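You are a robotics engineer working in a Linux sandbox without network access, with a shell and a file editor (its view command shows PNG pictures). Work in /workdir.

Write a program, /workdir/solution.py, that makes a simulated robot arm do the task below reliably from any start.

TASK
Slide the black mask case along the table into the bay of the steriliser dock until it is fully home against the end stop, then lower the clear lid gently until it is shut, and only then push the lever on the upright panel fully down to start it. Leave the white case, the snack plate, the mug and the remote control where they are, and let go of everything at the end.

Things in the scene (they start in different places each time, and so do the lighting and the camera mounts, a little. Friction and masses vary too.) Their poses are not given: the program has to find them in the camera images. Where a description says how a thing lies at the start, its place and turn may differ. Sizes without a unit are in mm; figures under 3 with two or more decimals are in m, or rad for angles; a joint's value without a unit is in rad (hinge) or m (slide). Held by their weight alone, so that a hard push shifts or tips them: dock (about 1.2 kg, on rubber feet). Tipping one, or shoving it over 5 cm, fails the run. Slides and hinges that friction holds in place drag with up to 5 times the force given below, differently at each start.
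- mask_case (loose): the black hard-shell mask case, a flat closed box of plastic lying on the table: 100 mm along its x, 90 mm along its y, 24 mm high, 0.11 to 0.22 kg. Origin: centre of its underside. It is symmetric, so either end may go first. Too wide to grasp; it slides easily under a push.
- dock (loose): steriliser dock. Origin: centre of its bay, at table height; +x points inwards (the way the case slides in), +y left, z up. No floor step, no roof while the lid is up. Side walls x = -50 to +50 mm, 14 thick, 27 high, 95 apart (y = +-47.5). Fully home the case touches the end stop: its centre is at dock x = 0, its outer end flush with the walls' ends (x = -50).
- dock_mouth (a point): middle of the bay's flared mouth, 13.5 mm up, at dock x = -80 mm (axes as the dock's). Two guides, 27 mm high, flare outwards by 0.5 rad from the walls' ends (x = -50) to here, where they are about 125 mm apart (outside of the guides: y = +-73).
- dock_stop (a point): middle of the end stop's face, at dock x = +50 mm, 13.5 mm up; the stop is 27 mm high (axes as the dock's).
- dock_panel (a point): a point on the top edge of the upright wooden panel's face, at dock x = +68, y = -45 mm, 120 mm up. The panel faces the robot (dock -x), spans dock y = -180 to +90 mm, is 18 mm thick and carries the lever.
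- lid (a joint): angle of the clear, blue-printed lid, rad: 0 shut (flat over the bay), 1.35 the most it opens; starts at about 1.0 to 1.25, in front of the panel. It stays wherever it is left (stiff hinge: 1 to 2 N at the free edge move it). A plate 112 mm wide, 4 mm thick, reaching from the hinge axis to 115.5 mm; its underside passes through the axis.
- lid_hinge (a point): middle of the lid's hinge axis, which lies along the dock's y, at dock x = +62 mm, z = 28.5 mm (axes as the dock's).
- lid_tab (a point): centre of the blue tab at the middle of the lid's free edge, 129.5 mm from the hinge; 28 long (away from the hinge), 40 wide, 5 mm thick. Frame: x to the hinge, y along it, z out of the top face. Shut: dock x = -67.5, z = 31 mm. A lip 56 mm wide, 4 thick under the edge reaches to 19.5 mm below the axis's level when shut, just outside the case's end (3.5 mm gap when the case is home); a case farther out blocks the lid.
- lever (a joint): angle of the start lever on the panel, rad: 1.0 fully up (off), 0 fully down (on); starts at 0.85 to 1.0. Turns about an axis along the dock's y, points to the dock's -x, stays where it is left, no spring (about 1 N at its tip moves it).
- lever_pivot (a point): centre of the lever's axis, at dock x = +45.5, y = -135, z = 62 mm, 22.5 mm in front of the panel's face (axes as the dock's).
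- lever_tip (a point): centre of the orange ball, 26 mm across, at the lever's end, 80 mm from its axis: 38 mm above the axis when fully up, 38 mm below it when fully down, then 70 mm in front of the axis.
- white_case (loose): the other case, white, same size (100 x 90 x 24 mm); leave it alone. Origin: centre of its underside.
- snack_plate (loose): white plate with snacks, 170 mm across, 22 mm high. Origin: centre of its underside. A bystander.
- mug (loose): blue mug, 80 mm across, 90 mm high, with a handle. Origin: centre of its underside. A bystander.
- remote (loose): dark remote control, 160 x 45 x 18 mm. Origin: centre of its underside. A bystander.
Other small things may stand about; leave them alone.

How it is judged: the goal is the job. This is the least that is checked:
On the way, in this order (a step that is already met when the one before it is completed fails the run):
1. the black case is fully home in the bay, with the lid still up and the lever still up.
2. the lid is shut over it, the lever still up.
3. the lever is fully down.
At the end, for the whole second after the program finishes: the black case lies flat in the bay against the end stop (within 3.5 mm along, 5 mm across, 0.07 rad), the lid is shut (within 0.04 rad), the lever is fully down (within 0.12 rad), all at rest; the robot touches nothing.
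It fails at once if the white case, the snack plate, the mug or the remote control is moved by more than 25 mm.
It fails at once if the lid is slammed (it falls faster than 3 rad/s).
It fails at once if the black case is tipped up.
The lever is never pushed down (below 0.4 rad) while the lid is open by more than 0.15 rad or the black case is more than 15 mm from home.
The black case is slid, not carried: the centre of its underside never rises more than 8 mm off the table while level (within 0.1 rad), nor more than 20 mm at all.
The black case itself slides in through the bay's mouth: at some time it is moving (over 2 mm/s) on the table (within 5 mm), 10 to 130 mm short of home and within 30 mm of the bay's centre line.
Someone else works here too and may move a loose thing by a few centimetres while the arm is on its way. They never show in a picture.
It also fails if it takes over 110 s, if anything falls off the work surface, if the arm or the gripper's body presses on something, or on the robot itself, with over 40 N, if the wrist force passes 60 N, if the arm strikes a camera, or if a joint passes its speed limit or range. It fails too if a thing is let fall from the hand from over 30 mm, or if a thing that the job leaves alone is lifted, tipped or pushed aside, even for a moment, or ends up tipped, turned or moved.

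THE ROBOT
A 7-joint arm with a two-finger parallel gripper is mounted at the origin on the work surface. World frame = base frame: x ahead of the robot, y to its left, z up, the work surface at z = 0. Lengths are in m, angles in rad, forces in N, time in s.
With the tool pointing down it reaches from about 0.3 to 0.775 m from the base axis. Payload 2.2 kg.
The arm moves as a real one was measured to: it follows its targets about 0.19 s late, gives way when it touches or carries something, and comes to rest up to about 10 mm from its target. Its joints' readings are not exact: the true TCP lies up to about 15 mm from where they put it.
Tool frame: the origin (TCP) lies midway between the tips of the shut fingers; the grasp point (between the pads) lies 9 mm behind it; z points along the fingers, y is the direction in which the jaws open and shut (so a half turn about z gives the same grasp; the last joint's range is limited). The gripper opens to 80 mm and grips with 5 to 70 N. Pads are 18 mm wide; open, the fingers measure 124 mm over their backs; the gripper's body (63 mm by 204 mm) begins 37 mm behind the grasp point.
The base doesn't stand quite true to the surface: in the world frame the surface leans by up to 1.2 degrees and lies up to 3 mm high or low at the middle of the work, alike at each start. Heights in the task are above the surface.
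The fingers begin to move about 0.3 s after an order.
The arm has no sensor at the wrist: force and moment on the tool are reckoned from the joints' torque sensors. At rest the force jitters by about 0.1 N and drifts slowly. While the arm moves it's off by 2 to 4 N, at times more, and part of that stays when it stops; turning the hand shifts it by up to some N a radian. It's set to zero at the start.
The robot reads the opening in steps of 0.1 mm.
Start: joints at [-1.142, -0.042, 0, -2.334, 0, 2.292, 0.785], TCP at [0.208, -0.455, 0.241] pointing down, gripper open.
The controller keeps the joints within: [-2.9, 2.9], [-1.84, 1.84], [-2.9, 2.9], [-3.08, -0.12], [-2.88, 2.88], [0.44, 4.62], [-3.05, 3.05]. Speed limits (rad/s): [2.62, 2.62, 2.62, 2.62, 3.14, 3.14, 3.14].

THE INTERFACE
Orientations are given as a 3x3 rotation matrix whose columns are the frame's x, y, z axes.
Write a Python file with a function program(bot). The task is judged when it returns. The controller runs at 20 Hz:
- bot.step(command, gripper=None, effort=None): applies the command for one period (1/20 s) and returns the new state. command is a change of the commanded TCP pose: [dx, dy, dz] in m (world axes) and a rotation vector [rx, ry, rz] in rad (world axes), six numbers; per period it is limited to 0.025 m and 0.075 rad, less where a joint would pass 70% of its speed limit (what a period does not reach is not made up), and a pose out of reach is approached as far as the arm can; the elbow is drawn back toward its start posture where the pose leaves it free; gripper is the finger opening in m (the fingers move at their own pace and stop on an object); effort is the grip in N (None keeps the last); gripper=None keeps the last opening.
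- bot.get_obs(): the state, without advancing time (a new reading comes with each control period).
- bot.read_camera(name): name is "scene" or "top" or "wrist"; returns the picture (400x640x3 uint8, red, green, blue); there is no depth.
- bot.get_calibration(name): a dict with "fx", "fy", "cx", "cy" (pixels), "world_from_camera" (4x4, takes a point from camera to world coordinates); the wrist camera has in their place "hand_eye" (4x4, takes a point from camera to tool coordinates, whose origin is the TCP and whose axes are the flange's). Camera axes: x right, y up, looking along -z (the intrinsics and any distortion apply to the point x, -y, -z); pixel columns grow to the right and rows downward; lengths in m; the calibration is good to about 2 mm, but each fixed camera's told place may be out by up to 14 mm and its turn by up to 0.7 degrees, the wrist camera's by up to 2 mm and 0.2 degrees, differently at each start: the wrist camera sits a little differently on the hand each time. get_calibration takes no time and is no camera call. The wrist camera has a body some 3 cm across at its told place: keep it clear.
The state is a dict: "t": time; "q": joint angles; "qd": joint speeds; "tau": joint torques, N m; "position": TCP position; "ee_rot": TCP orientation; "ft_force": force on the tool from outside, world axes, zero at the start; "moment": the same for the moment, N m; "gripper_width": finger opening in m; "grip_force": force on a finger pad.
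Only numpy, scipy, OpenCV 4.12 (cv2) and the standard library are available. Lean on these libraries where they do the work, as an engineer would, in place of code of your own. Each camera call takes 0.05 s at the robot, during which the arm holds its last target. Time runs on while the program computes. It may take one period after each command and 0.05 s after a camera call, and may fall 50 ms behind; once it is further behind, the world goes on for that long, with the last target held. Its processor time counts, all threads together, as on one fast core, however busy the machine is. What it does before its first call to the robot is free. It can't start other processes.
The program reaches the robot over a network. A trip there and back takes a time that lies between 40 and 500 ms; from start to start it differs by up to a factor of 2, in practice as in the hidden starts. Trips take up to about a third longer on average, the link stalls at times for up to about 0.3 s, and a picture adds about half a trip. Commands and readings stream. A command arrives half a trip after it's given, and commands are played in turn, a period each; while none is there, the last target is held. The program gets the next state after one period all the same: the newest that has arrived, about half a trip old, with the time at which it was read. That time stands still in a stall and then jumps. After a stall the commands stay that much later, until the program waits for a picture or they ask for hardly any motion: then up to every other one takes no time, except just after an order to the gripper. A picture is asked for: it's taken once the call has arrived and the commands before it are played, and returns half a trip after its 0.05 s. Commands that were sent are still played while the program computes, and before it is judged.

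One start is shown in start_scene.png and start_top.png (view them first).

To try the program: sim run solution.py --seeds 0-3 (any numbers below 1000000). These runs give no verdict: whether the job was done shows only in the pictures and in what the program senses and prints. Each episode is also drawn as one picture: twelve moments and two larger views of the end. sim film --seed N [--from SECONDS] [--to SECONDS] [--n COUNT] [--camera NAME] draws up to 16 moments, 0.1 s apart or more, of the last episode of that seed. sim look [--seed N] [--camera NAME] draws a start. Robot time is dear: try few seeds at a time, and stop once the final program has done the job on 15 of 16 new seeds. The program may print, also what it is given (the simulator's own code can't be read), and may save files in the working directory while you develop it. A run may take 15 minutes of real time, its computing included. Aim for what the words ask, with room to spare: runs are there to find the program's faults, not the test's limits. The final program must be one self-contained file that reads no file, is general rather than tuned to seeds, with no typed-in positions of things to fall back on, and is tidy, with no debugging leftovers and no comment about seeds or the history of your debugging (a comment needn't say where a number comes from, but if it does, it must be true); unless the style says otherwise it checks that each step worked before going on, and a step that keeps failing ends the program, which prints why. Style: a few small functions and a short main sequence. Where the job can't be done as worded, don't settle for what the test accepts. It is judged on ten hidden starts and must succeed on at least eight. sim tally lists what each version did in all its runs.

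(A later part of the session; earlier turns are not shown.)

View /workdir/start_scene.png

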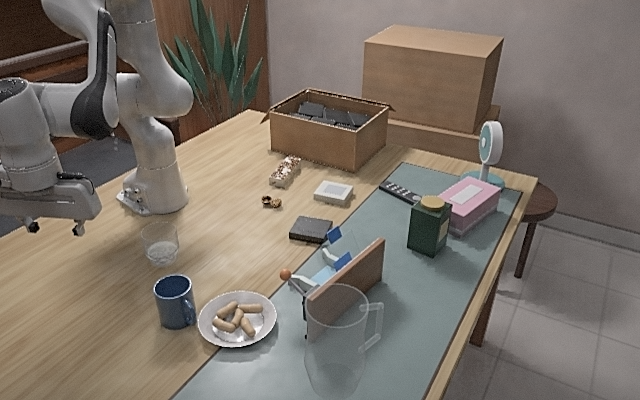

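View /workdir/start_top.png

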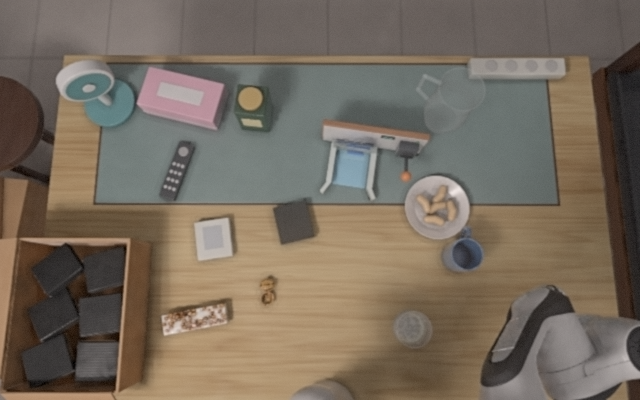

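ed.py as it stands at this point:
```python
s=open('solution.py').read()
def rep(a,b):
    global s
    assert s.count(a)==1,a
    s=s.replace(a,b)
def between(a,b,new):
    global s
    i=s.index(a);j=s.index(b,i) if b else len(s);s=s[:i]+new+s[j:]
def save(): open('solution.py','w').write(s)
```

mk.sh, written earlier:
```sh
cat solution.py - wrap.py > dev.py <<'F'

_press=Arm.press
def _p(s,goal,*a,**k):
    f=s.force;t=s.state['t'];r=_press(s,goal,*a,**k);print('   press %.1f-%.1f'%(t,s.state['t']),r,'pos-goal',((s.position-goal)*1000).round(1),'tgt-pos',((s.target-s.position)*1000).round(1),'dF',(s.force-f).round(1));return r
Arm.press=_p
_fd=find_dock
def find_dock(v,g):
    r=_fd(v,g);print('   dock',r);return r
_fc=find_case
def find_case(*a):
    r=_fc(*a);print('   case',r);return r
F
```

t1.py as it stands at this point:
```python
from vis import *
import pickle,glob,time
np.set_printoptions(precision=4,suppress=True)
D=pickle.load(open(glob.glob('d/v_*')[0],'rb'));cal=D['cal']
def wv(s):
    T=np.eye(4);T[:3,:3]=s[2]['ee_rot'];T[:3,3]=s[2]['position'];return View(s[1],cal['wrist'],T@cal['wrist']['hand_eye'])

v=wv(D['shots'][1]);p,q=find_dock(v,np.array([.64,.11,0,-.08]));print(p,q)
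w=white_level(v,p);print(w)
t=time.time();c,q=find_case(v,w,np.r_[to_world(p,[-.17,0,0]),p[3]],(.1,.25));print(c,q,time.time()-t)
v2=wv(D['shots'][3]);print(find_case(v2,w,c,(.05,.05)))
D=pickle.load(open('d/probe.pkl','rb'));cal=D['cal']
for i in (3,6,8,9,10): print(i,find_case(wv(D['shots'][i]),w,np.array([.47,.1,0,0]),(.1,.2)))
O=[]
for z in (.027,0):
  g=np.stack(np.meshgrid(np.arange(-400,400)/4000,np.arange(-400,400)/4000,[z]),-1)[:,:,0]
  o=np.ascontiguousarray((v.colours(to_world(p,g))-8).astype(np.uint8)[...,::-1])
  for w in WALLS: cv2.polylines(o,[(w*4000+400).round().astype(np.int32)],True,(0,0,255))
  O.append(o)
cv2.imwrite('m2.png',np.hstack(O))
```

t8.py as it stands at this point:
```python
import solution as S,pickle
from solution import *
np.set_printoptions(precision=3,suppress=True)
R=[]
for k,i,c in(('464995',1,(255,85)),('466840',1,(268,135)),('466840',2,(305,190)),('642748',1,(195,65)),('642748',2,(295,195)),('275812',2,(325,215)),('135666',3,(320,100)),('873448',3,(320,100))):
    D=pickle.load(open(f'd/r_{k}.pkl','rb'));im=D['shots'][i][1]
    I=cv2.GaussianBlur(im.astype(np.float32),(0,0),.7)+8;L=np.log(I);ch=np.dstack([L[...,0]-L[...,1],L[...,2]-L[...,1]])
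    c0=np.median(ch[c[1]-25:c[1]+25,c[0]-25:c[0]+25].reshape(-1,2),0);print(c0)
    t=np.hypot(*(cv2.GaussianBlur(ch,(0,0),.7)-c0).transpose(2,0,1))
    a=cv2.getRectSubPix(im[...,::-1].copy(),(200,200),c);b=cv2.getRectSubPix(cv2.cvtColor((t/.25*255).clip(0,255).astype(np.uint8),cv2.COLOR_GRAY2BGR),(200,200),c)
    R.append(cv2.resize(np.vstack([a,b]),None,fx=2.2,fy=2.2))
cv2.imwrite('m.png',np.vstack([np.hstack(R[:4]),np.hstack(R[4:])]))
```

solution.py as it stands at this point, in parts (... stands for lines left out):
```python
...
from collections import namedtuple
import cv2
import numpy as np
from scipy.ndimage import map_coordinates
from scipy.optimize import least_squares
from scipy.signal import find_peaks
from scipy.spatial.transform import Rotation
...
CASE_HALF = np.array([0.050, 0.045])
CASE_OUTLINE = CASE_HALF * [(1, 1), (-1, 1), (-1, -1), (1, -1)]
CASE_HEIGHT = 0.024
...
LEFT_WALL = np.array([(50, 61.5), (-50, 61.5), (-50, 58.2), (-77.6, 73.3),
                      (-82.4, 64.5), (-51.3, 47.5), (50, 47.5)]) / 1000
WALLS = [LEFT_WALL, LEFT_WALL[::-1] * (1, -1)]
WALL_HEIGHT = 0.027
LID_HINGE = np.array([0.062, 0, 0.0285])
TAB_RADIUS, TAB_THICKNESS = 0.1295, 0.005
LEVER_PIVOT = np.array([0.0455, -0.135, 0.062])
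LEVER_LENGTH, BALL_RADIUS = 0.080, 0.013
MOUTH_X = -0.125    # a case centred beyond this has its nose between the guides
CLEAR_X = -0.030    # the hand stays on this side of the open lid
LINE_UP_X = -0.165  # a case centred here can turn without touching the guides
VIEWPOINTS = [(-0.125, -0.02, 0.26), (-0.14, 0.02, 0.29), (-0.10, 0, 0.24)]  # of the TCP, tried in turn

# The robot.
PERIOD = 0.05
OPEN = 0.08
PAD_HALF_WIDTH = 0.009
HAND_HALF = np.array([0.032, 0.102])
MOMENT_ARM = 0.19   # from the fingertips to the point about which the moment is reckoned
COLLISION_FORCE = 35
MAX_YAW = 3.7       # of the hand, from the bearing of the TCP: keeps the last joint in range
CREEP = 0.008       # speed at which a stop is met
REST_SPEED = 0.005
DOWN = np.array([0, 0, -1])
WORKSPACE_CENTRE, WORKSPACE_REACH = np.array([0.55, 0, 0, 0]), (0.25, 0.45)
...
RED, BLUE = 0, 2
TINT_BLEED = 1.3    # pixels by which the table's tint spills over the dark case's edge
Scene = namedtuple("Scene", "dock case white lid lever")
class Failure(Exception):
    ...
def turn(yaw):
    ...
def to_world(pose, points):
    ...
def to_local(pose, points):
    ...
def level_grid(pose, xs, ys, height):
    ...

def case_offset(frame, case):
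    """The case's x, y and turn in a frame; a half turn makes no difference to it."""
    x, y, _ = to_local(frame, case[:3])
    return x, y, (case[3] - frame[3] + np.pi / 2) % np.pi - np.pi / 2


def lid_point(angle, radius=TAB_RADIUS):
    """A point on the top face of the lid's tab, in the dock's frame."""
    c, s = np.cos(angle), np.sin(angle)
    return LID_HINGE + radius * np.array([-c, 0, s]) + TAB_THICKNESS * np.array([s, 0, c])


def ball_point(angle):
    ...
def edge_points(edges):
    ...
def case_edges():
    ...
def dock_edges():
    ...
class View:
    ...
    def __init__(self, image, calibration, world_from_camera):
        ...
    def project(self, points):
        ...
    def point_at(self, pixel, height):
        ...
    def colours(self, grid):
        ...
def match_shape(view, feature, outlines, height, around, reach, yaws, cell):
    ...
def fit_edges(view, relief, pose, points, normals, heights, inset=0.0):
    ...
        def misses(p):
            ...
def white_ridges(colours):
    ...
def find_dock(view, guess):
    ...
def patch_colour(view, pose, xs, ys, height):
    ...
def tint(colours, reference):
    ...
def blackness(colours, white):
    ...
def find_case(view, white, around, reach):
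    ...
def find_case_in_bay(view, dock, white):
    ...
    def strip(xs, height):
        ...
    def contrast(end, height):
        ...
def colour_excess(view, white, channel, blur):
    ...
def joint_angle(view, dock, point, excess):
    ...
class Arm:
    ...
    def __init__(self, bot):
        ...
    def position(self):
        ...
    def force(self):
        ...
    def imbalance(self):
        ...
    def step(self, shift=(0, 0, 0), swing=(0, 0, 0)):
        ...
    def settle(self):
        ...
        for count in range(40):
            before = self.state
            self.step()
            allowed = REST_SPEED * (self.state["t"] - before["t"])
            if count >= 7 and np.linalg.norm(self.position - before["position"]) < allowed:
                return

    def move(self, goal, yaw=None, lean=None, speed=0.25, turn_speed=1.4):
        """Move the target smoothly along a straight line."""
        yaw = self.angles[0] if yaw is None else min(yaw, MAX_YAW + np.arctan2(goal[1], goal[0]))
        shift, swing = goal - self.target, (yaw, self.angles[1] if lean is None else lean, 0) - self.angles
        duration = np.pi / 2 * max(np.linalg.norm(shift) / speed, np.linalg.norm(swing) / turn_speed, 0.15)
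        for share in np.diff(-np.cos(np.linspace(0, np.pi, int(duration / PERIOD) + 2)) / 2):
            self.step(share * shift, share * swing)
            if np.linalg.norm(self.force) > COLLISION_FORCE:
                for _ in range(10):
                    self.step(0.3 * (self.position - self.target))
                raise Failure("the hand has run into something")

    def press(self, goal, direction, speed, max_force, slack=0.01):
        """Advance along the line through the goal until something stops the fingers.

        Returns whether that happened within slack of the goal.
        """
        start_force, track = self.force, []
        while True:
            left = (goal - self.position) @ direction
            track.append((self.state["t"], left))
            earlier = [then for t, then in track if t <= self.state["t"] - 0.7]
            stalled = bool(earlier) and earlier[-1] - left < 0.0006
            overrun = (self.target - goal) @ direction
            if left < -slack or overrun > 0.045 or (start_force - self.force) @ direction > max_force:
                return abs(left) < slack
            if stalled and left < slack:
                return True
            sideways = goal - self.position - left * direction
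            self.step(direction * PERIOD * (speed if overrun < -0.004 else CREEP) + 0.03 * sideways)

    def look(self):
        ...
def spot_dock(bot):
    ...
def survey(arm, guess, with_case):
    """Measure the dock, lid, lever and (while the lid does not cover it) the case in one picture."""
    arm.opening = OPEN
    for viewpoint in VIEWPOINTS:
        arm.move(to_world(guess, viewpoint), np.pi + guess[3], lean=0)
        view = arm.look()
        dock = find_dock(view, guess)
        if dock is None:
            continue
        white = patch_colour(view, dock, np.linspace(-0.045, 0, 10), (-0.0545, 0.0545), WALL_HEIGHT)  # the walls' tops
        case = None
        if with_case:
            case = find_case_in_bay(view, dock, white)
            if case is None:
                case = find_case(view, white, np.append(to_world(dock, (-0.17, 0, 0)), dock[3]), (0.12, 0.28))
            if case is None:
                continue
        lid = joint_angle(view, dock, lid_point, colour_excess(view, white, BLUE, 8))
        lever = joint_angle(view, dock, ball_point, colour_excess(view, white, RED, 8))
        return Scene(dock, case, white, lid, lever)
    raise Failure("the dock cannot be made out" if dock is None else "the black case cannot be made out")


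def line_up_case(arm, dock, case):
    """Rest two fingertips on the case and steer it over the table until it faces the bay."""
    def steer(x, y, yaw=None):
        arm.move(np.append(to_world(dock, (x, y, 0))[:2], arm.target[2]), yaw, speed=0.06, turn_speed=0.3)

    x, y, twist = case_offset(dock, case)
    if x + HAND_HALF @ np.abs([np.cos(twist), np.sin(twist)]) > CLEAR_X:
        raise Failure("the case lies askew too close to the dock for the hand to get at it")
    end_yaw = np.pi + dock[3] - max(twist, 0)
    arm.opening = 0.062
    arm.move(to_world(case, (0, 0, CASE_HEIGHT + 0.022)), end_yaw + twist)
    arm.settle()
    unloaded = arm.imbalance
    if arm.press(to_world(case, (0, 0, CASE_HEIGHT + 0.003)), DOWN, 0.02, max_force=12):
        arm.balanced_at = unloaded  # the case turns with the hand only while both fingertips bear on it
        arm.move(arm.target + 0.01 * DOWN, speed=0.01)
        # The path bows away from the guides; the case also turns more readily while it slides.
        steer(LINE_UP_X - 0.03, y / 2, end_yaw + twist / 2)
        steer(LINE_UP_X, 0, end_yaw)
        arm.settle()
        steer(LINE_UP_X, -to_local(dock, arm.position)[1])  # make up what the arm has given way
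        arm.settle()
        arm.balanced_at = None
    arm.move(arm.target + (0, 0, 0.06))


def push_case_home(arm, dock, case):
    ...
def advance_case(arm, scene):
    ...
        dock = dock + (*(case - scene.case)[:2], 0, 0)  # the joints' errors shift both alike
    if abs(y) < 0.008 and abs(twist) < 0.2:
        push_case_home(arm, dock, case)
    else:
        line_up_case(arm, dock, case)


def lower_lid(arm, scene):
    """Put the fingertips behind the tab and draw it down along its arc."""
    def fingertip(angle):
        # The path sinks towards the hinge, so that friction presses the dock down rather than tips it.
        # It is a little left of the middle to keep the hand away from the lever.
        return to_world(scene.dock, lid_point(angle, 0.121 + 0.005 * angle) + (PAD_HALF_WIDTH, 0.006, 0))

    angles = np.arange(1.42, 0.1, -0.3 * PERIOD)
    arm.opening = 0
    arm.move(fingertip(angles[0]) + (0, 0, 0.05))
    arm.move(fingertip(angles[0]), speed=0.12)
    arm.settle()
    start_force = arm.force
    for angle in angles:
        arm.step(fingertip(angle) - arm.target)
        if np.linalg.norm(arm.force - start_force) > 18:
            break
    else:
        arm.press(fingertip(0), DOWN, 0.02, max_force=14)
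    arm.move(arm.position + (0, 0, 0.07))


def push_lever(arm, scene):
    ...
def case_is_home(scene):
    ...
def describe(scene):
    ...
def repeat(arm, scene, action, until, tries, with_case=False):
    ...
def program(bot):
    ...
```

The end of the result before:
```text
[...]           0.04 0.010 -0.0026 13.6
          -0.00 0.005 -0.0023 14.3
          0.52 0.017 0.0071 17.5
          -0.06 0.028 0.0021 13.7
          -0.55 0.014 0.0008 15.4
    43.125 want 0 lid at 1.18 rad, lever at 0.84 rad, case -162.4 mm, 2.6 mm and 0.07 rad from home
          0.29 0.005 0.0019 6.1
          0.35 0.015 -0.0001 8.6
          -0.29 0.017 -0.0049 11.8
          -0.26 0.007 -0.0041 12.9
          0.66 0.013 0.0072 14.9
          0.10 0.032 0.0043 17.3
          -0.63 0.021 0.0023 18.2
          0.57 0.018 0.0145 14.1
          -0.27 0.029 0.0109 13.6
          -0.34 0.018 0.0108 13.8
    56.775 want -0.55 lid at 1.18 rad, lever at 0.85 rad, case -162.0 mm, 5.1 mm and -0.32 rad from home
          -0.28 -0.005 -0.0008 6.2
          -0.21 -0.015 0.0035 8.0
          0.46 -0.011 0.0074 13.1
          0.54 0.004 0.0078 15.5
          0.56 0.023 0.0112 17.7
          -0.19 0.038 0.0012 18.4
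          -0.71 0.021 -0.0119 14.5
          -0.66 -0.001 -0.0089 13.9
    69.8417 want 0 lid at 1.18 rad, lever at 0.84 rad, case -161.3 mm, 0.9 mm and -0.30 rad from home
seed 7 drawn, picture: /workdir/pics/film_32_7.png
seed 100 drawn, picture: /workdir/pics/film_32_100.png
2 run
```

```bash
cd /workdir; cp v1.py solution.py; python3 - <<'E' &&
from ed import *
between('MOUTH_X =','VIEWPOINTS','''
# Places for the case's centre, along the dock's x.
CLEAR_X = -0.160    # it passes the guides sideways however it is turned
READY_X = -0.135    # square to the bay, its nose is just short of the guides
MOUTH_X = -0.115    # its nose is between the guides
DEEP_X = -0.065     # a hand on top of it would come too close to the open lid

# Pushed at this point of its rear end, along a circle round this pivot, the case turns clockwise about the pivot.
TURN_CONTACT, TURN_PIVOT = np.array([-0.050, 0.034, 0]), np.array([0.031, -0.082, 0])
MAX_TURN = 0.6

''')
rep('VIEWPOINTS = [(-0.125, -0.02, 0.26), (-0.14, 0.02, 0.29), (-0.10, 0, 0.24)]  # of the TCP, tried in turn','''# Where the TCP goes, in the dock's frame, for a look at everything; tried in turn.
VIEWPOINTS = [(-0.125, -0.02, 0.26), (-0.14, 0.02, 0.29), (-0.10, 0, 0.24)]''')
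rep('HAND_HALF = np.array([0.032, 0.102])\n','')
rep('def lid_point','''def swung(point, twist, share):
    """Where a point of a case that lies at this twist gets to, from its centre, by this share of a turning push."""
    pivot = TURN_PIVOT * (1, np.sign(twist), 1)
    return turn(twist) @ (pivot + turn(-share * np.clip(twist, -MAX_TURN, MAX_TURN)) @ (point - pivot))


def lid_point''')
rep('speed=0.25, turn_speed=1.4)','speed=0.25)');rep('/ turn_speed','/ TURN_SPEED')
rep('CREEP = ','TURN_SPEED = 1.4\nCREEP = ')
rep('    def press(','''    def follow(self, points, max_force):
        """Take the target through the points, one a period. Returns False if max_force stops it."""
        start_force = self.force
        for point in points:
            self.step(point - self.target)
            if np.linalg.norm(self.force - start_force) > max_force:
                return False
        return True

    def press(''')
between('def line_up_case','def lower_lid','''def drag_case(arm, dock, case, goal):
    """Rest the shut fingertips on the middle of the case and slide it to (x, y) in front of the dock."""
    def steer(x, y):
        arm.move(np.append(to_world(dock, (x, y, 0))[:2], arm.target[2]), speed=0.08)

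    x, y, _ = case_offset(dock, case)
    if x > DEEP_X:
        raise Failure("the case is stuck askew too deep in the bay for the hand to get at it")
    arm.opening = 0
    arm.move(to_world(case, (0, 0, CASE_HEIGHT + 0.022)), speed=0.12)
    arm.settle()
    if arm.press(to_world(case, (0, 0, CASE_HEIGHT + 0.003)), DOWN, 0.02, max_force=12):
        if x > CLEAR_X:
            steer(CLEAR_X - 0.01, y)
        steer(*goal)
        arm.settle()
        steer(*(2 * goal - to_local(dock, arm.position)[:2]))  # make up what the arm has given way
        arm.settle()
    arm.move(arm.target + (0, 0, 0.05))


def lower_fingers(arm, spot, case, opening, lean=0):
    """Bring the fingertips down beside the case; False if they have landed on top of something."""
    spot = np.append(spot[:2], case[2] + 0.014)
    arm.opening = opening
    arm.move(spot + (0, 0, 0.045), lean=lean)
    arm.move(spot, speed=0.08)
    arm.settle()
    return arm.position[2] - spot[2] < 0.007


def withdraw_fingers(arm, dock):
    arm.move(arm.position + turn(dock[3]) @ (-0.02, 0, 0.003), speed=0.1)
    arm.move(arm.target + (0, 0, 0.08))


def turn_case(arm, dock, case):
    """Swing the case square to the bay by pushing near a rear corner with the outer edge of the shut fingers."""
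    x, y, twist = case_offset(dock, case)
    side = np.array([1, np.sign(twist), 0])

    def fingertip(share, gap=0.0):
        edge = swung(TURN_CONTACT * side - (gap, 0, 0), twist, share)
        return np.append(to_world(dock, (x, y, 0) + edge - PAD_HALF_WIDTH * side)[:2], case[2] + 0.014)

    if lower_fingers(arm, fingertip(0, gap=0.014), case, opening=0):
        arm.move(fingertip(0), speed=0.05)
        steps = int(min(abs(twist), MAX_TURN) / (0.25 * PERIOD)) + 2
        arm.follow([fingertip(share) for share in np.linspace(0, 1, steps)], max_force=10)
        arm.settle()
    withdraw_fingers(arm, dock)


def push_case_home(arm, dock, case):
    """Push the case's end with two fingertips, the hand leaning away from the lid, until it meets the stop."""
    x, y, twist = case_offset(dock, case)
    behind = -CASE_HALF[0] - PAD_HALF_WIDTH
    start = to_world(dock, (x + behind - 0.018, y - CASE_HALF[0] * np.sin(twist), 0))
    if lower_fingers(arm, start, case, opening=0.05, lean=0.15):
        arm.press(to_world(dock, (behind, 0, 0.010)), turn(dock[3])[:, 0], 0.035, max_force=8)
    withdraw_fingers(arm, dock)


def advance_case(arm, scene):
    """Make the next move that brings the case towards home; none if someone has just shifted it."""
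    dock, case = scene.dock, scene.case
    x, y, twist = case_offset(dock, case)
    if x < MOUTH_X:
        arm.move(to_world(case, (0, 0, 0.11)), np.pi + dock[3])
        closer = find_case(arm.look(), scene.white, np.append(case[:2], dock[2:]), (0.05, 0.05))
        if closer is not None:
            *shift, spin = case_offset(case, closer)
            if np.linalg.norm(shift) > 0.013 or abs(spin) > 0.1:
                return
            dock, case = dock + (*(closer - case)[:2], 0, 0), closer  # the joints' errors shift both alike
    if abs(twist) > 0.12:
        start = (READY_X, 0) - swung(np.zeros(3), twist, 1)[:2]
        if x < start[0] + 0.012 and abs(y - start[1]) < 0.015:
            turn_case(arm, dock, case)
        else:
            drag_case(arm, dock, case, start)
    elif abs(y) > 0.008:
        drag_case(arm, dock, case, np.array([CLEAR_X, 0]))
    else:
        push_case_home(arm, dock, case)


''')
between('    angles = np.arange(1.42','    arm.move(arm.position + (0, 0, 0.07))','''    arc = [fingertip(angle) for angle in np.arange(1.42, 0.1, -0.3 * PERIOD)]
    arm.opening = 0
    arm.move(arc[0] + (0, 0, 0.05))
    arm.move(arc[0], speed=0.12)
    arm.settle()
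    if arm.follow(arc, max_force=18):
        arm.press(fingertip(0), DOWN, 0.02, max_force=14)
''')
save()
E
python3 - <<'E' &&
from solution import *
import pickle
print([swung(np.zeros(3),t,1).round(3) for t in(.2,.4,.6,-.6,1.2)])
D=pickle.load(open('d/probe.pkl','rb'));cal=D['cal'];s=D['shots'][7]
T=np.eye(4);T[:3,:3]=s[2]['ee_rot'];T[:3,3]=s[2]['position'];v=View(s[1],cal['wrist'],T@cal['wrist']['hand_eye'])
print('walnuts',[v.point_at(np.array(p),.012).round(3) for p in((166,195),(145,212),(188,212),(172,257))])
E
sh mk.sh && sim run dev.py --seeds 5,2,100 | grep -vE "^ +(dock|case) "
```

```text
[array([0.016, 0.008, 0.   ]), array([0.029, 0.019, 0.   ]), array([0.041, 0.032, 0.   ]), array([ 0.041, -0.032,  0.   ]), array([0.016, 0.049, 0.   ])]
walnuts [array([0.327, 0.149, 0.012]), array([0.308, 0.174, 0.012]), array([0.308, 0.13 , 0.012]), array([0.254, 0.156, 0.012])]
seed 5: ran (91.28 s, 3.13 s of it while the program computed)
  peaks (forces smoothed over 0.04 s; joint_speed as a share of its limit): {'wrist_N': 11.7, 'joint_speed': 0.34}
  printed:
    id 595251
      5.8 s, at the start: lid at 1.18 rad, lever at 0.81 rad, case -188.2 mm, -164.9 mm and -0.62 rad from home
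       press 10.1-12.7 True pos-goal [-0.2  0.5  1.5] tgt-pos [  3.9  -2.1 -12.3] dF [-2.3  0.2  5.1]
     20.2 s, after advance_case: lid at 1.18 rad, lever at 0.88 rad, case -174.6 mm, 30.9 mm and -0.61 rad from home
     30.9 s, after advance_case: lid at 1.18 rad, lever at 0.88 rad, case -141.1 mm, 18.6 mm and 0.28 rad from home
       press 34.6-37.4 True pos-goal [-0.3 -0.4  0.9] tgt-pos [  4.3   2.6 -13.7] dF [-1.5 -0.1  3.7]
     42.6 s, after advance_case: lid at 1.18 rad, lever at 0.88 rad, case -151.0 mm, -11.9 mm and 0.24 rad from home
     51.6 s, after advance_case: lid at 1.18 rad, lever at 0.88 rad, case -134.9 mm, -7.6 mm and -0.09 rad from home
       press 56.1-62.5 True pos-goal [ 2.  -0.5 -0.7] tgt-pos [12.5  0.6 -3.6] dF [-5.1 -0.2  0.6]
     65.8 s, after advance_case: lid at 1.18 rad, lever at 0.88 rad, case 0.8 mm, 0.0 mm and 0.00 rad from home
       press 72.8-76.0 True pos-goal [ 0.   0.2 -1. ] tgt-pos [ -1.1  -0.5 -17.1] dF [-2.4  1.1  2.9]
     78.8 s, after lower_lid: lid at -0.03 rad, lever at 0.88 rad
       press 81.9-86.5 True pos-goal [ 0.1 -0.1 -1.2] tgt-pos [  6.8  -0.6 -14.6] dF [-1.6 -0.5  6.1]
     89.7 s, after push_lever: lid at -0.03 rad, lever at 0.04 rad
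    Done: case home, lid shut, lever down.
seed 2: ran (94.39 s, 3.96 s of it while the program computed)
  peaks (forces smoothed over 0.04 s; joint_speed as a share of its limit): {'wrist_N': 10.94, 'joint_speed': 0.37}; upsets: ['mask_case was moved 19 mm at 7.3 s']
  printed:
    id 921598
      5.9 s, at the start: lid at 1.22 rad, lever at 0.88 rad, case -166.3 mm, -40.2 mm and -0.53 rad from home
     10.4 s, after advance_case: lid at 1.22 rad, lever at 0.87 rad, case -150.7 mm, -48.8 mm and -0.53 rad from home
       press 14.2-17.2 True pos-goal [-0.3  1.3 -1.4] tgt-pos [  4.7  -4.7 -12.6] dF [-2.2  1.5  5.2]
     23.1 s, after advance_case: lid at 1.22 rad, lever at 0.87 rad, case -169.3 mm, 25.8 mm and -0.51 rad from home
     33.9 s, after advance_case: lid at 1.22 rad, lever at 0.87 rad, case -136.9 mm, 14.7 mm and 0.26 rad from home
       press 37.9-41.0 True pos-goal [-0.4 -0.  -1.9] tgt-pos [  5.4  -0.2 -12.9] dF [-2.2 -0.5  3.4]
     46.1 s, after advance_case: lid at 1.22 rad, lever at 0.87 rad, case -151.3 mm, -9.4 mm and 0.21 rad from home
     55.4 s, after advance_case: lid at 1.22 rad, lever at 0.87 rad, case -135.9 mm, -5.4 mm and -0.09 rad from home
       press 59.6-65.8 True pos-goal [-0.4  0.4 -0.7] tgt-pos [11.5 -1.2 -3.6] dF [-4.3 -0.9  0.6]
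     68.7 s, after advance_case: lid at 1.22 rad, lever at 0.87 rad, case 0.8 mm, -0.0 mm and 0.00 rad from home
       press 75.7-79.0 True pos-goal [-1.7  2.1 -2. ] tgt-pos [  3.5  -6.5 -16.4] dF [-0.6  0.8  2.7]
     81.8 s, after lower_lid: lid at -0.02 rad, lever at 0.88 rad
       press 85.0-89.7 True pos-goal [ 0.1  0.2 -1.4] tgt-pos [  8.4  -2.2 -15.7] dF [-3.8 -0.3  8.5]
     92.8 s, after push_lever: lid at -0.02 rad, lever at 0.03 rad
    Done: case home, lid shut, lever down.
seed 100: ran (87.53 s, 3.12 s of it while the program computed)
  peaks (forces smoothed over 0.04 s; joint_speed as a share of its limit): {'wrist_N': 10.8, 'joint_speed': 0.36}
  printed:
    id 464995
      5.9 s, at the start: lid at 1.15 rad, lever at 0.88 rad, case -197.0 mm, -61.2 mm and 0.25 rad from home
       press 9.7-12.5 True pos-goal [-0.2  0.6 -0.2] tgt-pos [  4.1  -3.5 -12.6] dF [-2.2  1.2  5.1]
     17.3 s, after advance_case: lid at 1.14 rad, lever at 0.88 rad, case -154.8 mm, -13.8 mm and 0.37 rad from home
     27.3 s, after advance_case: lid at 1.14 rad, lever at 0.87 rad, case -131.5 mm, -7.5 mm and -0.14 rad from home
       press 31.0-34.1 True pos-goal [-0.4 -0.2 -2.5] tgt-pos [  5.3   1.2 -12.3] dF [-2.7 -0.6  4.6]
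     39.3 s, after advance_case: lid at 1.14 rad, lever at 0.87 rad, case -142.7 mm, 3.9 mm and -0.15 rad from home
     48.3 s, after advance_case: lid at 1.15 rad, lever at 0.88 rad, case -132.2 mm, 2.5 mm and 0.06 rad from home
       press 52.8-58.8 True pos-goal [-0.9  0.2 -0.6] tgt-pos [12.5  1.2 -3.7] dF [-4.4 -0.2  0.1]
     61.9 s, after advance_case: lid at 1.14 rad, lever at 0.88 rad, case 0.5 mm, 0.0 mm and 0.00 rad from home
       press 68.9-71.9 True pos-goal [-1.1  1.3 -1.8] tgt-pos [  2.   -4.  -14.3] dF [-1.3  0.9  3.7]
     74.6 s, after lower_lid: lid at -0.02 rad, lever at 0.87 rad
       press 78.0-82.7 True pos-goal [ 0.4  0.2 -1.1] tgt-pos [  7.7  -0.8 -15. ] dF [-3.5  1.2  6.2]
     85.9 s, after push_lever: lid at -0.02 rad, lever at 0.02 rad
    Done: case home, lid shut, lever down.
seed 2 drawn, picture: /workdir/pics/film_35_2.png
seed 5 drawn, picture: /workdir/pics/film_35_5.png
seed 100 drawn, picture: /workdir/pics/film_35_100.png
3 run
```

```bash
cd /workdir; python3 - <<'E' &&
from ed import *
rep('np.array([0.031, -0.082, 0])\nMAX_TURN = 0.6','np.array([0.008, -0.050, 0])\nMAX_TURN = 0.8')
rep('CLEAR_X = -0.160 ','FAR_X = -0.185      # any farther out, fingers put down behind it might land among other things\nCLEAR_X = -0.160 ')
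rep('if x < start[0] + 0.012 and abs(y - start[1]) < 0.015:','if FAR_X < x < start[0] + 0.012 and abs(y - start[1]) < 0.008:')
rep('elif abs(y) > 0.008:','elif abs(y) > 0.008 or x < FAR_X:')
rep('tries=6','tries=7')
save()
E
sh mk.sh && sim run dev.py --seeds 5,100,106 | grep -vE "^ +(dock|case|press) "
```

```text
seed 5: ran (69.42 s, 2.01 s of it while the program computed)
  peaks (forces smoothed over 0.04 s; joint_speed as a share of its limit): {'wrist_N': 7.46, 'joint_speed': 0.36}
  printed:
    id 595251
      5.7 s, at the start: lid at 1.18 rad, lever at 0.80 rad, case -188.3 mm, -165.0 mm and -0.62 rad from home
     19.4 s, after advance_case: lid at 1.18 rad, lever at 0.89 rad, case -161.7 mm, 12.3 mm and -0.61 rad from home
     30.0 s, after advance_case: lid at 1.18 rad, lever at 0.89 rad, case -136.8 mm, 5.3 mm and 0.02 rad from home
     44.2 s, after advance_case: lid at 1.18 rad, lever at 0.88 rad, case 0.8 mm, 0.0 mm and 0.00 rad from home
     57.2 s, after lower_lid: lid at -0.03 rad, lever at 0.88 rad
     67.9 s, after push_lever: lid at -0.03 rad, lever at 0.04 rad
    Done: case home, lid shut, lever down.
seed 100: ran (66.75 s, 2.02 s of it while the program computed)
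  peaks (forces smoothed over 0.04 s; joint_speed as a share of its limit): {'wrist_N': 7.51, 'joint_speed': 0.38}
  printed:
    id 464995
      5.9 s, at the start: lid at 1.15 rad, lever at 0.88 rad, case -196.8 mm, -61.2 mm and 0.25 rad from home
     17.5 s, after advance_case: lid at 1.14 rad, lever at 0.88 rad, case -147.7 mm, -7.2 mm and 0.37 rad from home
     27.4 s, after advance_case: lid at 1.14 rad, lever at 0.87 rad, case -131.1 mm, -3.8 mm and -0.00 rad from home
     40.9 s, after advance_case: lid at 1.14 rad, lever at 0.87 rad, case 0.5 mm, 0.0 mm and 0.00 rad from home
     53.8 s, after lower_lid: lid at -0.03 rad, lever at 0.87 rad
     65.2 s, after push_lever: lid at -0.02 rad, lever at 0.02 rad
    Done: case home, lid shut, lever down.
seed 106: ran (57.07 s, 1.63 s of it while the program computed)
  peaks (forces smoothed over 0.04 s; joint_speed as a share of its limit): {'wrist_N': 8.94, 'joint_speed': 0.37}
  printed:
    id 306025
      6.4 s, at the start: lid at 1.20 rad, lever at 0.88 rad, case -159.8 mm, 7.5 mm and -0.37 rad from home
     16.7 s, after advance_case: lid at 1.21 rad, lever at 0.89 rad, case -143.3 mm, 5.2 mm and 0.00 rad from home
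     31.0 s, after advance_case: lid at 1.21 rad, lever at 0.89 rad, case 1.5 mm, -0.0 mm and 0.00 rad from home
     44.4 s, after lower_lid: lid at -0.02 rad, lever at 0.89 rad
     55.5 s, after push_lever: lid at -0.02 rad, lever at 0.05 rad
    Done: case home, lid shut, lever down.
seed 5 drawn, picture: /workdir/pics/film_38_5.png
seed 100 drawn, picture: /workdir/pics/film_38_100.png
seed 106 drawn, picture: /workdir/pics/film_38_106.png
3 run
```

```bash
cd /workdir; sed -n '1,290p' solution.py; awk 'length>120{print FILENAME": "FNR": "length}' solution.py; python3 -m pyflakes solution.py
```

```text
"""Slide the black mask case into the steriliser dock, shut the lid, push the lever down.

The top camera finds the dock roughly; everything else is measured with the wrist camera.
The hand works with that camera on the robot's side, where it is clear of the open lid.
Units are m, rad, N and s. A pose is (x, y, z, yaw).
"""
from collections import namedtuple

import cv2
import numpy as np
from scipy.ndimage import map_coordinates
from scipy.optimize import least_squares
from scipy.signal import find_peaks
from scipy.spatial.transform import Rotation

cv2.setNumThreads(1)

# The case in its own frame. Outlines run counter-clockwise.
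CASE_HALF = np.array([0.050, 0.045])
CASE_OUTLINE = CASE_HALF * [(1, 1), (-1, 1), (-1, -1), (1, -1)]
CASE_HEIGHT = 0.024

# The dock in its own frame.
LEFT_WALL = np.array([(50, 61.5), (-50, 61.5), (-50, 58.2), (-77.6, 73.3),
                      (-82.4, 64.5), (-51.3, 47.5), (50, 47.5)]) / 1000
WALLS = [LEFT_WALL, LEFT_WALL[::-1] * (1, -1)]
WALL_HEIGHT = 0.027
LID_HINGE = np.array([0.062, 0, 0.0285])
TAB_RADIUS, TAB_THICKNESS = 0.1295, 0.005
LEVER_PIVOT = np.array([0.0455, -0.135, 0.062])
LEVER_LENGTH, BALL_RADIUS = 0.080, 0.013

# Places for the case's centre, along the dock's x.
FAR_X = -0.185      # any farther out, fingers put down behind it might land among other things
CLEAR_X = -0.160    # it passes the guides sideways however it is turned
READY_X = -0.135    # square to the bay, its nose is just short of the guides
MOUTH_X = -0.115    # its nose is between the guides
DEEP_X = -0.065     # a hand on top of it would come too close to the open lid

# Pushed at this point of its rear end, along a circle round this pivot, the case turns clockwise about the pivot.
TURN_CONTACT, TURN_PIVOT = np.array([-0.050, 0.034, 0]), np.array([0.008, -0.050, 0])
MAX_TURN = 0.8

# Where the TCP goes, in the dock's frame, for a look at everything; tried in turn.
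VIEWPOINTS = [(-0.125, -0.02, 0.26), (-0.14, 0.02, 0.29), (-0.10, 0, 0.24)]

# The robot.
PERIOD = 0.05
OPEN = 0.08
PAD_HALF_WIDTH = 0.009
COLLISION_FORCE = 30
MAX_YAW = 3.7       # of the hand, from the bearing of the TCP: keeps the last joint in range
TURN_SPEED = 1.4
CREEP = 0.008       # speed at which a stop is met
REST_SPEED = 0.005
DOWN = np.array([0, 0, -1])
WORKSPACE_CENTRE, WORKSPACE_REACH = np.array([0.55, 0, 0, 0]), (0.25, 0.45)

# The pictures.
RED, BLUE = 0, 2
TINT_BLEED = 1.3    # pixels by which the table's tint spills over the dark case's edge

Scene = namedtuple("Scene", "dock case white lid lever")


class Failure(Exception):
    """A step of the job could not be done."""


# ---------------------------------------------------------------- geometry

def turn(yaw):
    c, s = np.cos(yaw), np.sin(yaw)
    return np.array([[c, -s, 0], [s, c, 0], [0, 0, 1]])


def to_world(pose, points):
    return np.asarray(points) @ turn(pose[3]).T + pose[:3]


def to_local(pose, points):
    return (np.asarray(points) - pose[:3]) @ turn(pose[3])


def level_grid(pose, xs, ys, height):
    """World points of a level grid laid out in a frame: a row for each y, a column for each x."""
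    return to_world(pose, np.stack(np.meshgrid(xs, ys, [height]), -1)[:, :, 0])


def case_offset(frame, case):
    """The case's x, y and turn in a frame; a half turn makes no difference to it."""
    x, y, _ = to_local(frame, case[:3])
    return x, y, (case[3] - frame[3] + np.pi / 2) % np.pi - np.pi / 2


def swung(point, twist, share):
    """Where a point of a case that lies at this twist gets to, from its centre, by this share of a turning push."""
    pivot = TURN_PIVOT * (1, np.sign(twist), 1)
    return turn(twist) @ (pivot + turn(-share * np.clip(twist, -MAX_TURN, MAX_TURN)) @ (point - pivot))


def lid_point(angle, radius=TAB_RADIUS):
    """A point on the top face of the lid's tab, in the dock's frame."""
    c, s = np.cos(angle), np.sin(angle)
    return LID_HINGE + radius * np.array([-c, 0, s]) + TAB_THICKNESS * np.array([s, 0, c])


def ball_point(angle):
    """The centre of the lever's ball in the dock's frame; the lever is level at 0.5 rad."""
    return LEVER_PIVOT + LEVER_LENGTH * np.array([-np.cos(angle - 0.5), 0, np.sin(angle - 0.5)])


def edge_points(edges):
    """Points along level edges (start, end, height), and the normals on their right-hand side."""
    points, normals = [], []
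    for a, b, height in edges:
        length = np.linalg.norm(b - a)
        dx, dy = (b - a) / length
        for s in np.arange(0.003, length - 0.002, 0.002):
            points.append((a[0] + s * dx, a[1] + s * dy, height))
            normals.append((dy, -dx, 0))
    return np.array(points), np.array(normals)


def case_edges():
    """The edges of the case's top face."""
    return edge_points([(a, b, CASE_HEIGHT) for a, b in zip(CASE_OUTLINE, np.roll(CASE_OUTLINE, -1, 0))])


def dock_edges():
    """The edges of the walls and guides that stand out when seen from in front and above."""
    left = [(LEFT_WALL[i], LEFT_WALL[i + 1], height)
            for i, height in ((0, WALL_HEIGHT), (2, WALL_HEIGHT), (3, 0), (5, WALL_HEIGHT))]
    return edge_points(left + [(b * (1, -1), a * (1, -1), height) for a, b, height in left])


# ---------------------------------------------------------------- vision

class View:
    """A picture together with the place it was taken from."""

    def __init__(self, image, calibration, world_from_camera):
        self.image = cv2.GaussianBlur(image.astype(np.float32), (0, 0), 0.7) + 8  # lifted: logarithms are taken
        self.focal = np.array([calibration["fx"], -calibration["fy"]])
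        self.centre = np.array([calibration["cx"], calibration["cy"]])
        self.rotation, self.eye = world_from_camera[:3, :3], world_from_camera[:3, 3]

    def project(self, points):
        p = (points - self.eye) @ self.rotation
        return self.centre + self.focal * p[..., :2] / -p[..., 2:]

    def point_at(self, pixel, height):
        ray = self.rotation @ np.append((pixel - self.centre) / self.focal, -1)
        return self.eye + ray * (height - self.eye[2]) / ray[2]

    def colours(self, grid):
        """The colours seen at a 2-D grid of world points."""
        pixels = self.project(grid).astype(np.float32)
        return cv2.remap(self.image, pixels, None, cv2.INTER_LINEAR, borderMode=cv2.BORDER_REPLICATE)


def match_shape(view, feature, outlines, height, around, reach, yaws, cell):
    """The rough pose, within reach of `around`, at which the outlines stand out most in feature(colours)."""
    half = int(0.11 / cell)
    xs, ys = (cell * np.arange(-int(r / cell) - half, int(r / cell) + half + 1) for r in reach)
    plan = feature(view.colours(level_grid(around, xs, ys, height))).astype(np.float32)
    rim = np.ones((2 * int(0.009 / cell) + 1,) * 2, np.uint8)
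    found = []
    for yaw in yaws:
        inside = np.zeros((2 * half + 1,) * 2, np.uint8)
        for outline in outlines:
            corners = outline @ turn(yaw)[:2, :2].T / cell + half
            cv2.fillPoly(inside, [np.round(corners * 16).astype(np.int32)], 1, shift=4)
        outside = cv2.dilate(inside, rim) - inside
        template = (inside / inside.sum() - outside / outside.sum()).astype(np.float32)
        _, score, _, (i, j) = cv2.minMaxLoc(cv2.matchTemplate(plan, template, cv2.TM_CCORR))
        found.append((score, *to_world(around, [xs[i + half], ys[j + half], 0]), around[3] + yaw))
    return np.array(max(found)[1:])


def fit_edges(view, relief, pose, points, normals, heights, inset=0.0):
    """Refine a pose, its z between two heights, on the edges in relief: a picture that is higher outside the thing.

    The edges show inset pixels inside their true place. Also returns the support:
    the share of the points that end up on an edge.
    """
    bounds = np.tile([[-np.inf], [np.inf]], 4)
    bounds[:, 2] = heights
    for window in (6, 4, 2.5, 2):
        pixels = view.project(to_world(pose, points))
        along = view.project(to_world(pose, points + 1e-3 * np.cross(normals, (0, 0, 1)))) - pixels
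        outward = along[:, ::-1] * (1, -1) / np.linalg.norm(along, axis=1, keepdims=True)
        offsets = np.arange(-window, window + 0.1, 0.25)
        probes = pixels[:, None] + (offsets[:, None] - inset) * outward[:, None]
        inner, outer = (map_coordinates(relief, (probes + s * outward[:, None]).T[::-1],
                                        order=1, mode="nearest").T for s in (-0.75, 0.75))
        contrast = outer - inner
        peak = contrast.argmax(1)
        seen = (contrast.max(1) > 0.03) & (peak > 0) & (peak < len(offsets) - 1)
        if seen.sum() < 10:
            return pose, 0
        edges = pixels + offsets[peak, None] * outward

        def misses(p):
            return np.sum((view.project(to_world(p, points)) - edges) * outward, 1)[seen]

        pose = least_squares(misses, pose, bounds=bounds, loss="soft_l1" if window > 3 else "cauchy", f_scale=0.6,
                             x_scale=(1, 1, 1, 10), max_nfev=15).x
    return pose, np.sum(np.abs(misses(pose)) < 1.2) / len(points)


def white_ridges(colours):
    return cv2.morphologyEx(np.log(colours.min(2)), cv2.MORPH_TOPHAT, np.ones((13, 13))).clip(0, 0.5)


def find_dock(view, guess):
    """The dock's pose, or None."""
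    rough = match_shape(view, white_ridges, WALLS, WALL_HEIGHT, guess, (0.06, 0.06), np.arange(-0.3, 0.31, 0.03), 0.002)
    pose, support = fit_edges(view, -view.image[..., :2].sum(2) / 400, rough, *dock_edges(), heights=(-0.04, 0.04))
    return pose if support > 0.45 else None


def patch_colour(view, pose, xs, ys, height):
    return np.median(view.colours(level_grid(pose, xs, ys, height)), (0, 1))


def tint(colours, reference):
    """How far the colours' tint is from the reference's, whatever their brightness."""
    red, green, blue = cv2.split(cv2.GaussianBlur(np.log(colours / reference), (0, 0), 0.7))
    return np.hypot(red - green, blue - green)


def blackness(colours, white):
    """Near 1 where the colours are dark and have no tint, else 0 or less."""
    return np.exp(-(tint(colours, white) / 0.09) ** 2) * np.clip(-2 * np.log(colours[..., 1] / white[1]), -1, 1)


def find_case(view, white, around, reach):
    """The pose of the black case on the open table, or None.

    Its shadow is as dark as it is, so the outline is fitted to where its tint ends.
    """
    rough = match_shape(view, lambda colours: blackness(colours, white), [CASE_OUTLINE], CASE_HEIGHT,
                        around, reach, np.arange(-0.8, 0.81, 0.08), 0.003)
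    black = patch_colour(view, rough, np.linspace(-0.03, 0.03, 12), np.linspace(-0.03, 0.03, 12), CASE_HEIGHT)
    relief, fits = 3 * tint(view.image, black), []
    for quarter in (0, np.pi / 2):  # nearly square: the edges tell which side is the long one
        pose = match_shape(view, lambda colours: -tint(colours, black).clip(0, 0.12), [CASE_OUTLINE], CASE_HEIGHT,
                           rough, (0.02, 0.02), quarter + np.arange(-0.21, 0.22, 0.03), 0.002)
        pose, support = fit_edges(view, relief, pose, *case_edges(), heights=around[2] + np.array([-0.012, 0.002]),
                                  inset=TINT_BLEED)
        fits.append((support, *pose))
    support, *pose = max(fits)
    return np.array(pose) if support > 0.55 else None


def find_case_in_bay(view, dock, white):
    """The pose of a case held between the walls, from where its two ends are, or None."""
    xs = np.arange(-0.05, 0.006, 0.00025)

    def strip(xs, height):
        ys = np.outer((-1, 1), np.linspace(0.015, 0.04, 12)).ravel()  # leaves out the catch in the middle
        return view.colours(level_grid(dock, xs, ys, height))

    def contrast(end, height):
        outer, inner = (np.log(strip(xs + end * (CASE_HALF[0] + d), height).sum(2)) for d in (0.0015, -0.0015))
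        return np.median(outer - inner, 0).clip(0.05)  # one clear end will do

    evidence = np.sqrt(contrast(-1, 0) * contrast(1, CASE_HEIGHT))
    x = xs[evidence.argmax()]
    dark = blackness(strip(x + np.linspace(-0.04, 0.04, 30), CASE_HEIGHT), white).mean()
    return np.append(to_world(dock, (x, 0, 0)), dock[3]) if evidence.max() > 0.1 and dark > 0.2 else None


def colour_excess(view, white, channel, blur):
    """How much one colour channel exceeds the larger of the other two, pixel by pixel."""
    shade = np.log(view.image / white)
    return cv2.GaussianBlur((shade[..., channel] - np.delete(shade, channel, 2).max(2)).clip(0), (0, 0), blur)


def joint_angle(view, dock, point, excess):
    """The lowest angle at which point(angle) lies on a peak of a colour; nan if there is none."""
    angles = np.arange(-0.3, 1.5, 0.01)
    pixels = view.project(to_world(dock, [point(angle) for angle in angles]))
    peaks, _ = find_peaks(map_coordinates(excess, pixels.T[::-1], order=1), height=0.15, prominence=0.005)
    return angles[peaks[0]] if len(peaks) else np.nan


# ---------------------------------------------------------------- motion
```

```bash
cd /workdir; python3 - <<'E' &&
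from ed import *
between('READY_X =','MOUTH_X =','')
between('def drag_case','    def steer','''def drag_case(arm, dock, case, goal_y):
    """Rest the shut fingertips on the middle of the case and slide it to this y in front of the dock."""
''')
rep('steer(*goal)','steer(CLEAR_X, goal_y)')
rep('''        steer(*(2 * goal - to_local(dock, arm.position)[:2]))  # make up what the arm has given way
''','''        x, y, _ = to_local(dock, arm.position)
        steer(2 * CLEAR_X - x, 2 * goal_y - y)  # make up what the arm has given way
''')
between('    if abs(twist) > 0.12:','def lower_lid','''    askew = abs(twist) > 0.12
    goal_y = -swung(np.zeros(3), twist, 1)[1] if askew else 0  # so that a turn ends on the bay's centre line
    if abs(y - goal_y) > 0.008 or x < FAR_X or (askew and x > CLEAR_X + 0.012):
        drag_case(arm, dock, case, goal_y)
    elif askew:
        turn_case(arm, dock, case)
    else:
        push_case_home(arm, dock, case)


''')
rep('''Units are m,''','''The case is dragged in front of the bay by its top, turned square by a push at a corner, then pushed home.
After every move the robot looks again and acts on what it sees.
Units are m,''')
save()
E
python3 -c "import solution" && sim run solution.py --seeds 200-203
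```

```text
seed 200: ran (65.2 s, 2.34 s of it while the program computed)
  peaks (forces smoothed over 0.04 s; joint_speed as a share of its limit): {'wrist_N': 8.47, 'joint_speed': 0.35}
  printed:
      6.0 s, at the start: lid at 1.18 rad, lever at 0.89 rad, case -172.8 mm, -72.4 mm and -0.26 rad from home
     17.4 s, after advance_case: lid at 1.18 rad, lever at 0.87 rad, case -157.3 mm, 2.0 mm and -0.23 rad from home
     26.6 s, after advance_case: lid at 1.18 rad, lever at 0.88 rad, case -145.8 mm, 0.4 mm and 0.02 rad from home
     40.4 s, after advance_case: lid at 1.17 rad, lever at 0.88 rad, case -0.2 mm, 0.0 mm and 0.00 rad from home
     53.1 s, after lower_lid: lid at -0.02 rad, lever at 0.88 rad
     63.7 s, after push_lever: lid at -0.02 rad, lever at 0.02 rad
    Done: case home, lid shut, lever down.
seed 201: ran (66.16 s, 2.29 s of it while the program computed)
  peaks (forces smoothed over 0.04 s; joint_speed as a share of its limit): {'wrist_N': 7.84, 'joint_speed': 0.36}
  printed:
      6.0 s, at the start: lid at 1.02 rad, lever at 0.85 rad, case -209.3 mm, 72.0 mm and 0.42 rad from home
     18.0 s, after advance_case: lid at 1.01 rad, lever at 0.91 rad, case -157.3 mm, -3.6 mm and 0.41 rad from home
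     27.9 s, after advance_case: lid at 1.01 rad, lever at 0.91 rad, case -138.1 mm, 2.2 mm and -0.03 rad from home
     41.3 s, after advance_case: lid at 1.01 rad, lever at 0.91 rad, case -0.2 mm, -0.0 mm and 0.00 rad from home
     53.7 s, after lower_lid: lid at -0.02 rad, lever at 0.90 rad
     64.6 s, after push_lever: lid at -0.03 rad, lever at 0.00 rad
    Done: case home, lid shut, lever down.
seed 202: ran (70.37 s, 2.34 s of it while the program computed)
  peaks (forces smoothed over 0.04 s; joint_speed as a share of its limit): {'wrist_N': 8.21, 'joint_speed': 0.35}
  printed:
      6.4 s, at the start: lid at 1.16 rad, lever at 0.95 rad, case -169.8 mm, 150.1 mm and 0.21 rad from home
     20.2 s, after advance_case: lid at 1.16 rad, lever at 0.94 rad, case -153.9 mm, -1.5 mm and 0.18 rad from home
     29.9 s, after advance_case: lid at 1.16 rad, lever at 0.95 rad, case -145.4 mm, -0.3 mm and 0.01 rad from home
     44.0 s, after advance_case: lid at 1.16 rad, lever at 0.95 rad, case 1.0 mm, -0.0 mm and 0.00 rad from home
     57.3 s, after lower_lid: lid at -0.03 rad, lever at 0.94 rad
     68.8 s, after push_lever: lid at -0.03 rad, lever at 0.05 rad
    Done: case home, lid shut, lever down.
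seed 203: ran (75.01 s, 2.76 s of it while the program computed)
  peaks (forces smoothed over 0.04 s; joint_speed as a share of its limit): {'wrist_N': 12.84, 'joint_speed': 0.37}; upsets: ['mask_case was moved 23 mm at 7.7 s']
  printed:
      6.2 s, at the start: lid at 1.03 rad, lever at nan rad, case -150.7 mm, 197.2 mm and 0.28 rad from home
     11.6 s, after advance_case: lid at 1.03 rad, lever at 0.96 rad, case -165.3 mm, 211.4 mm and 0.27 rad from home
     27.4 s, after advance_case: lid at 1.03 rad, lever at 0.95 rad, case -153.6 mm, -0.3 mm and 0.24 rad from home
     36.4 s, after advance_case: lid at 1.03 rad, lever at 0.96 rad, case -142.5 mm, 2.3 mm and 0.00 rad from home
     50.1 s, after advance_case: lid at 1.02 rad, lever at 0.96 rad, case 0.0 mm, 0.0 mm and 0.00 rad from home
     62.8 s, after lower_lid: lid at -0.02 rad, lever at 0.96 rad
     73.6 s, after push_lever: lid at -0.02 rad, lever at 0.04 rad
    Done: case home, lid shut, lever down.
seed 200 drawn, picture: /workdir/pics/film_42_200.png
seed 201 drawn, picture: /workdir/pics/film_42_201.png
seed 202 drawn, picture: /workdir/pics/film_42_202.png
seed 203 drawn, picture: /workdir/pics/film_42_203.png
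4 run
```

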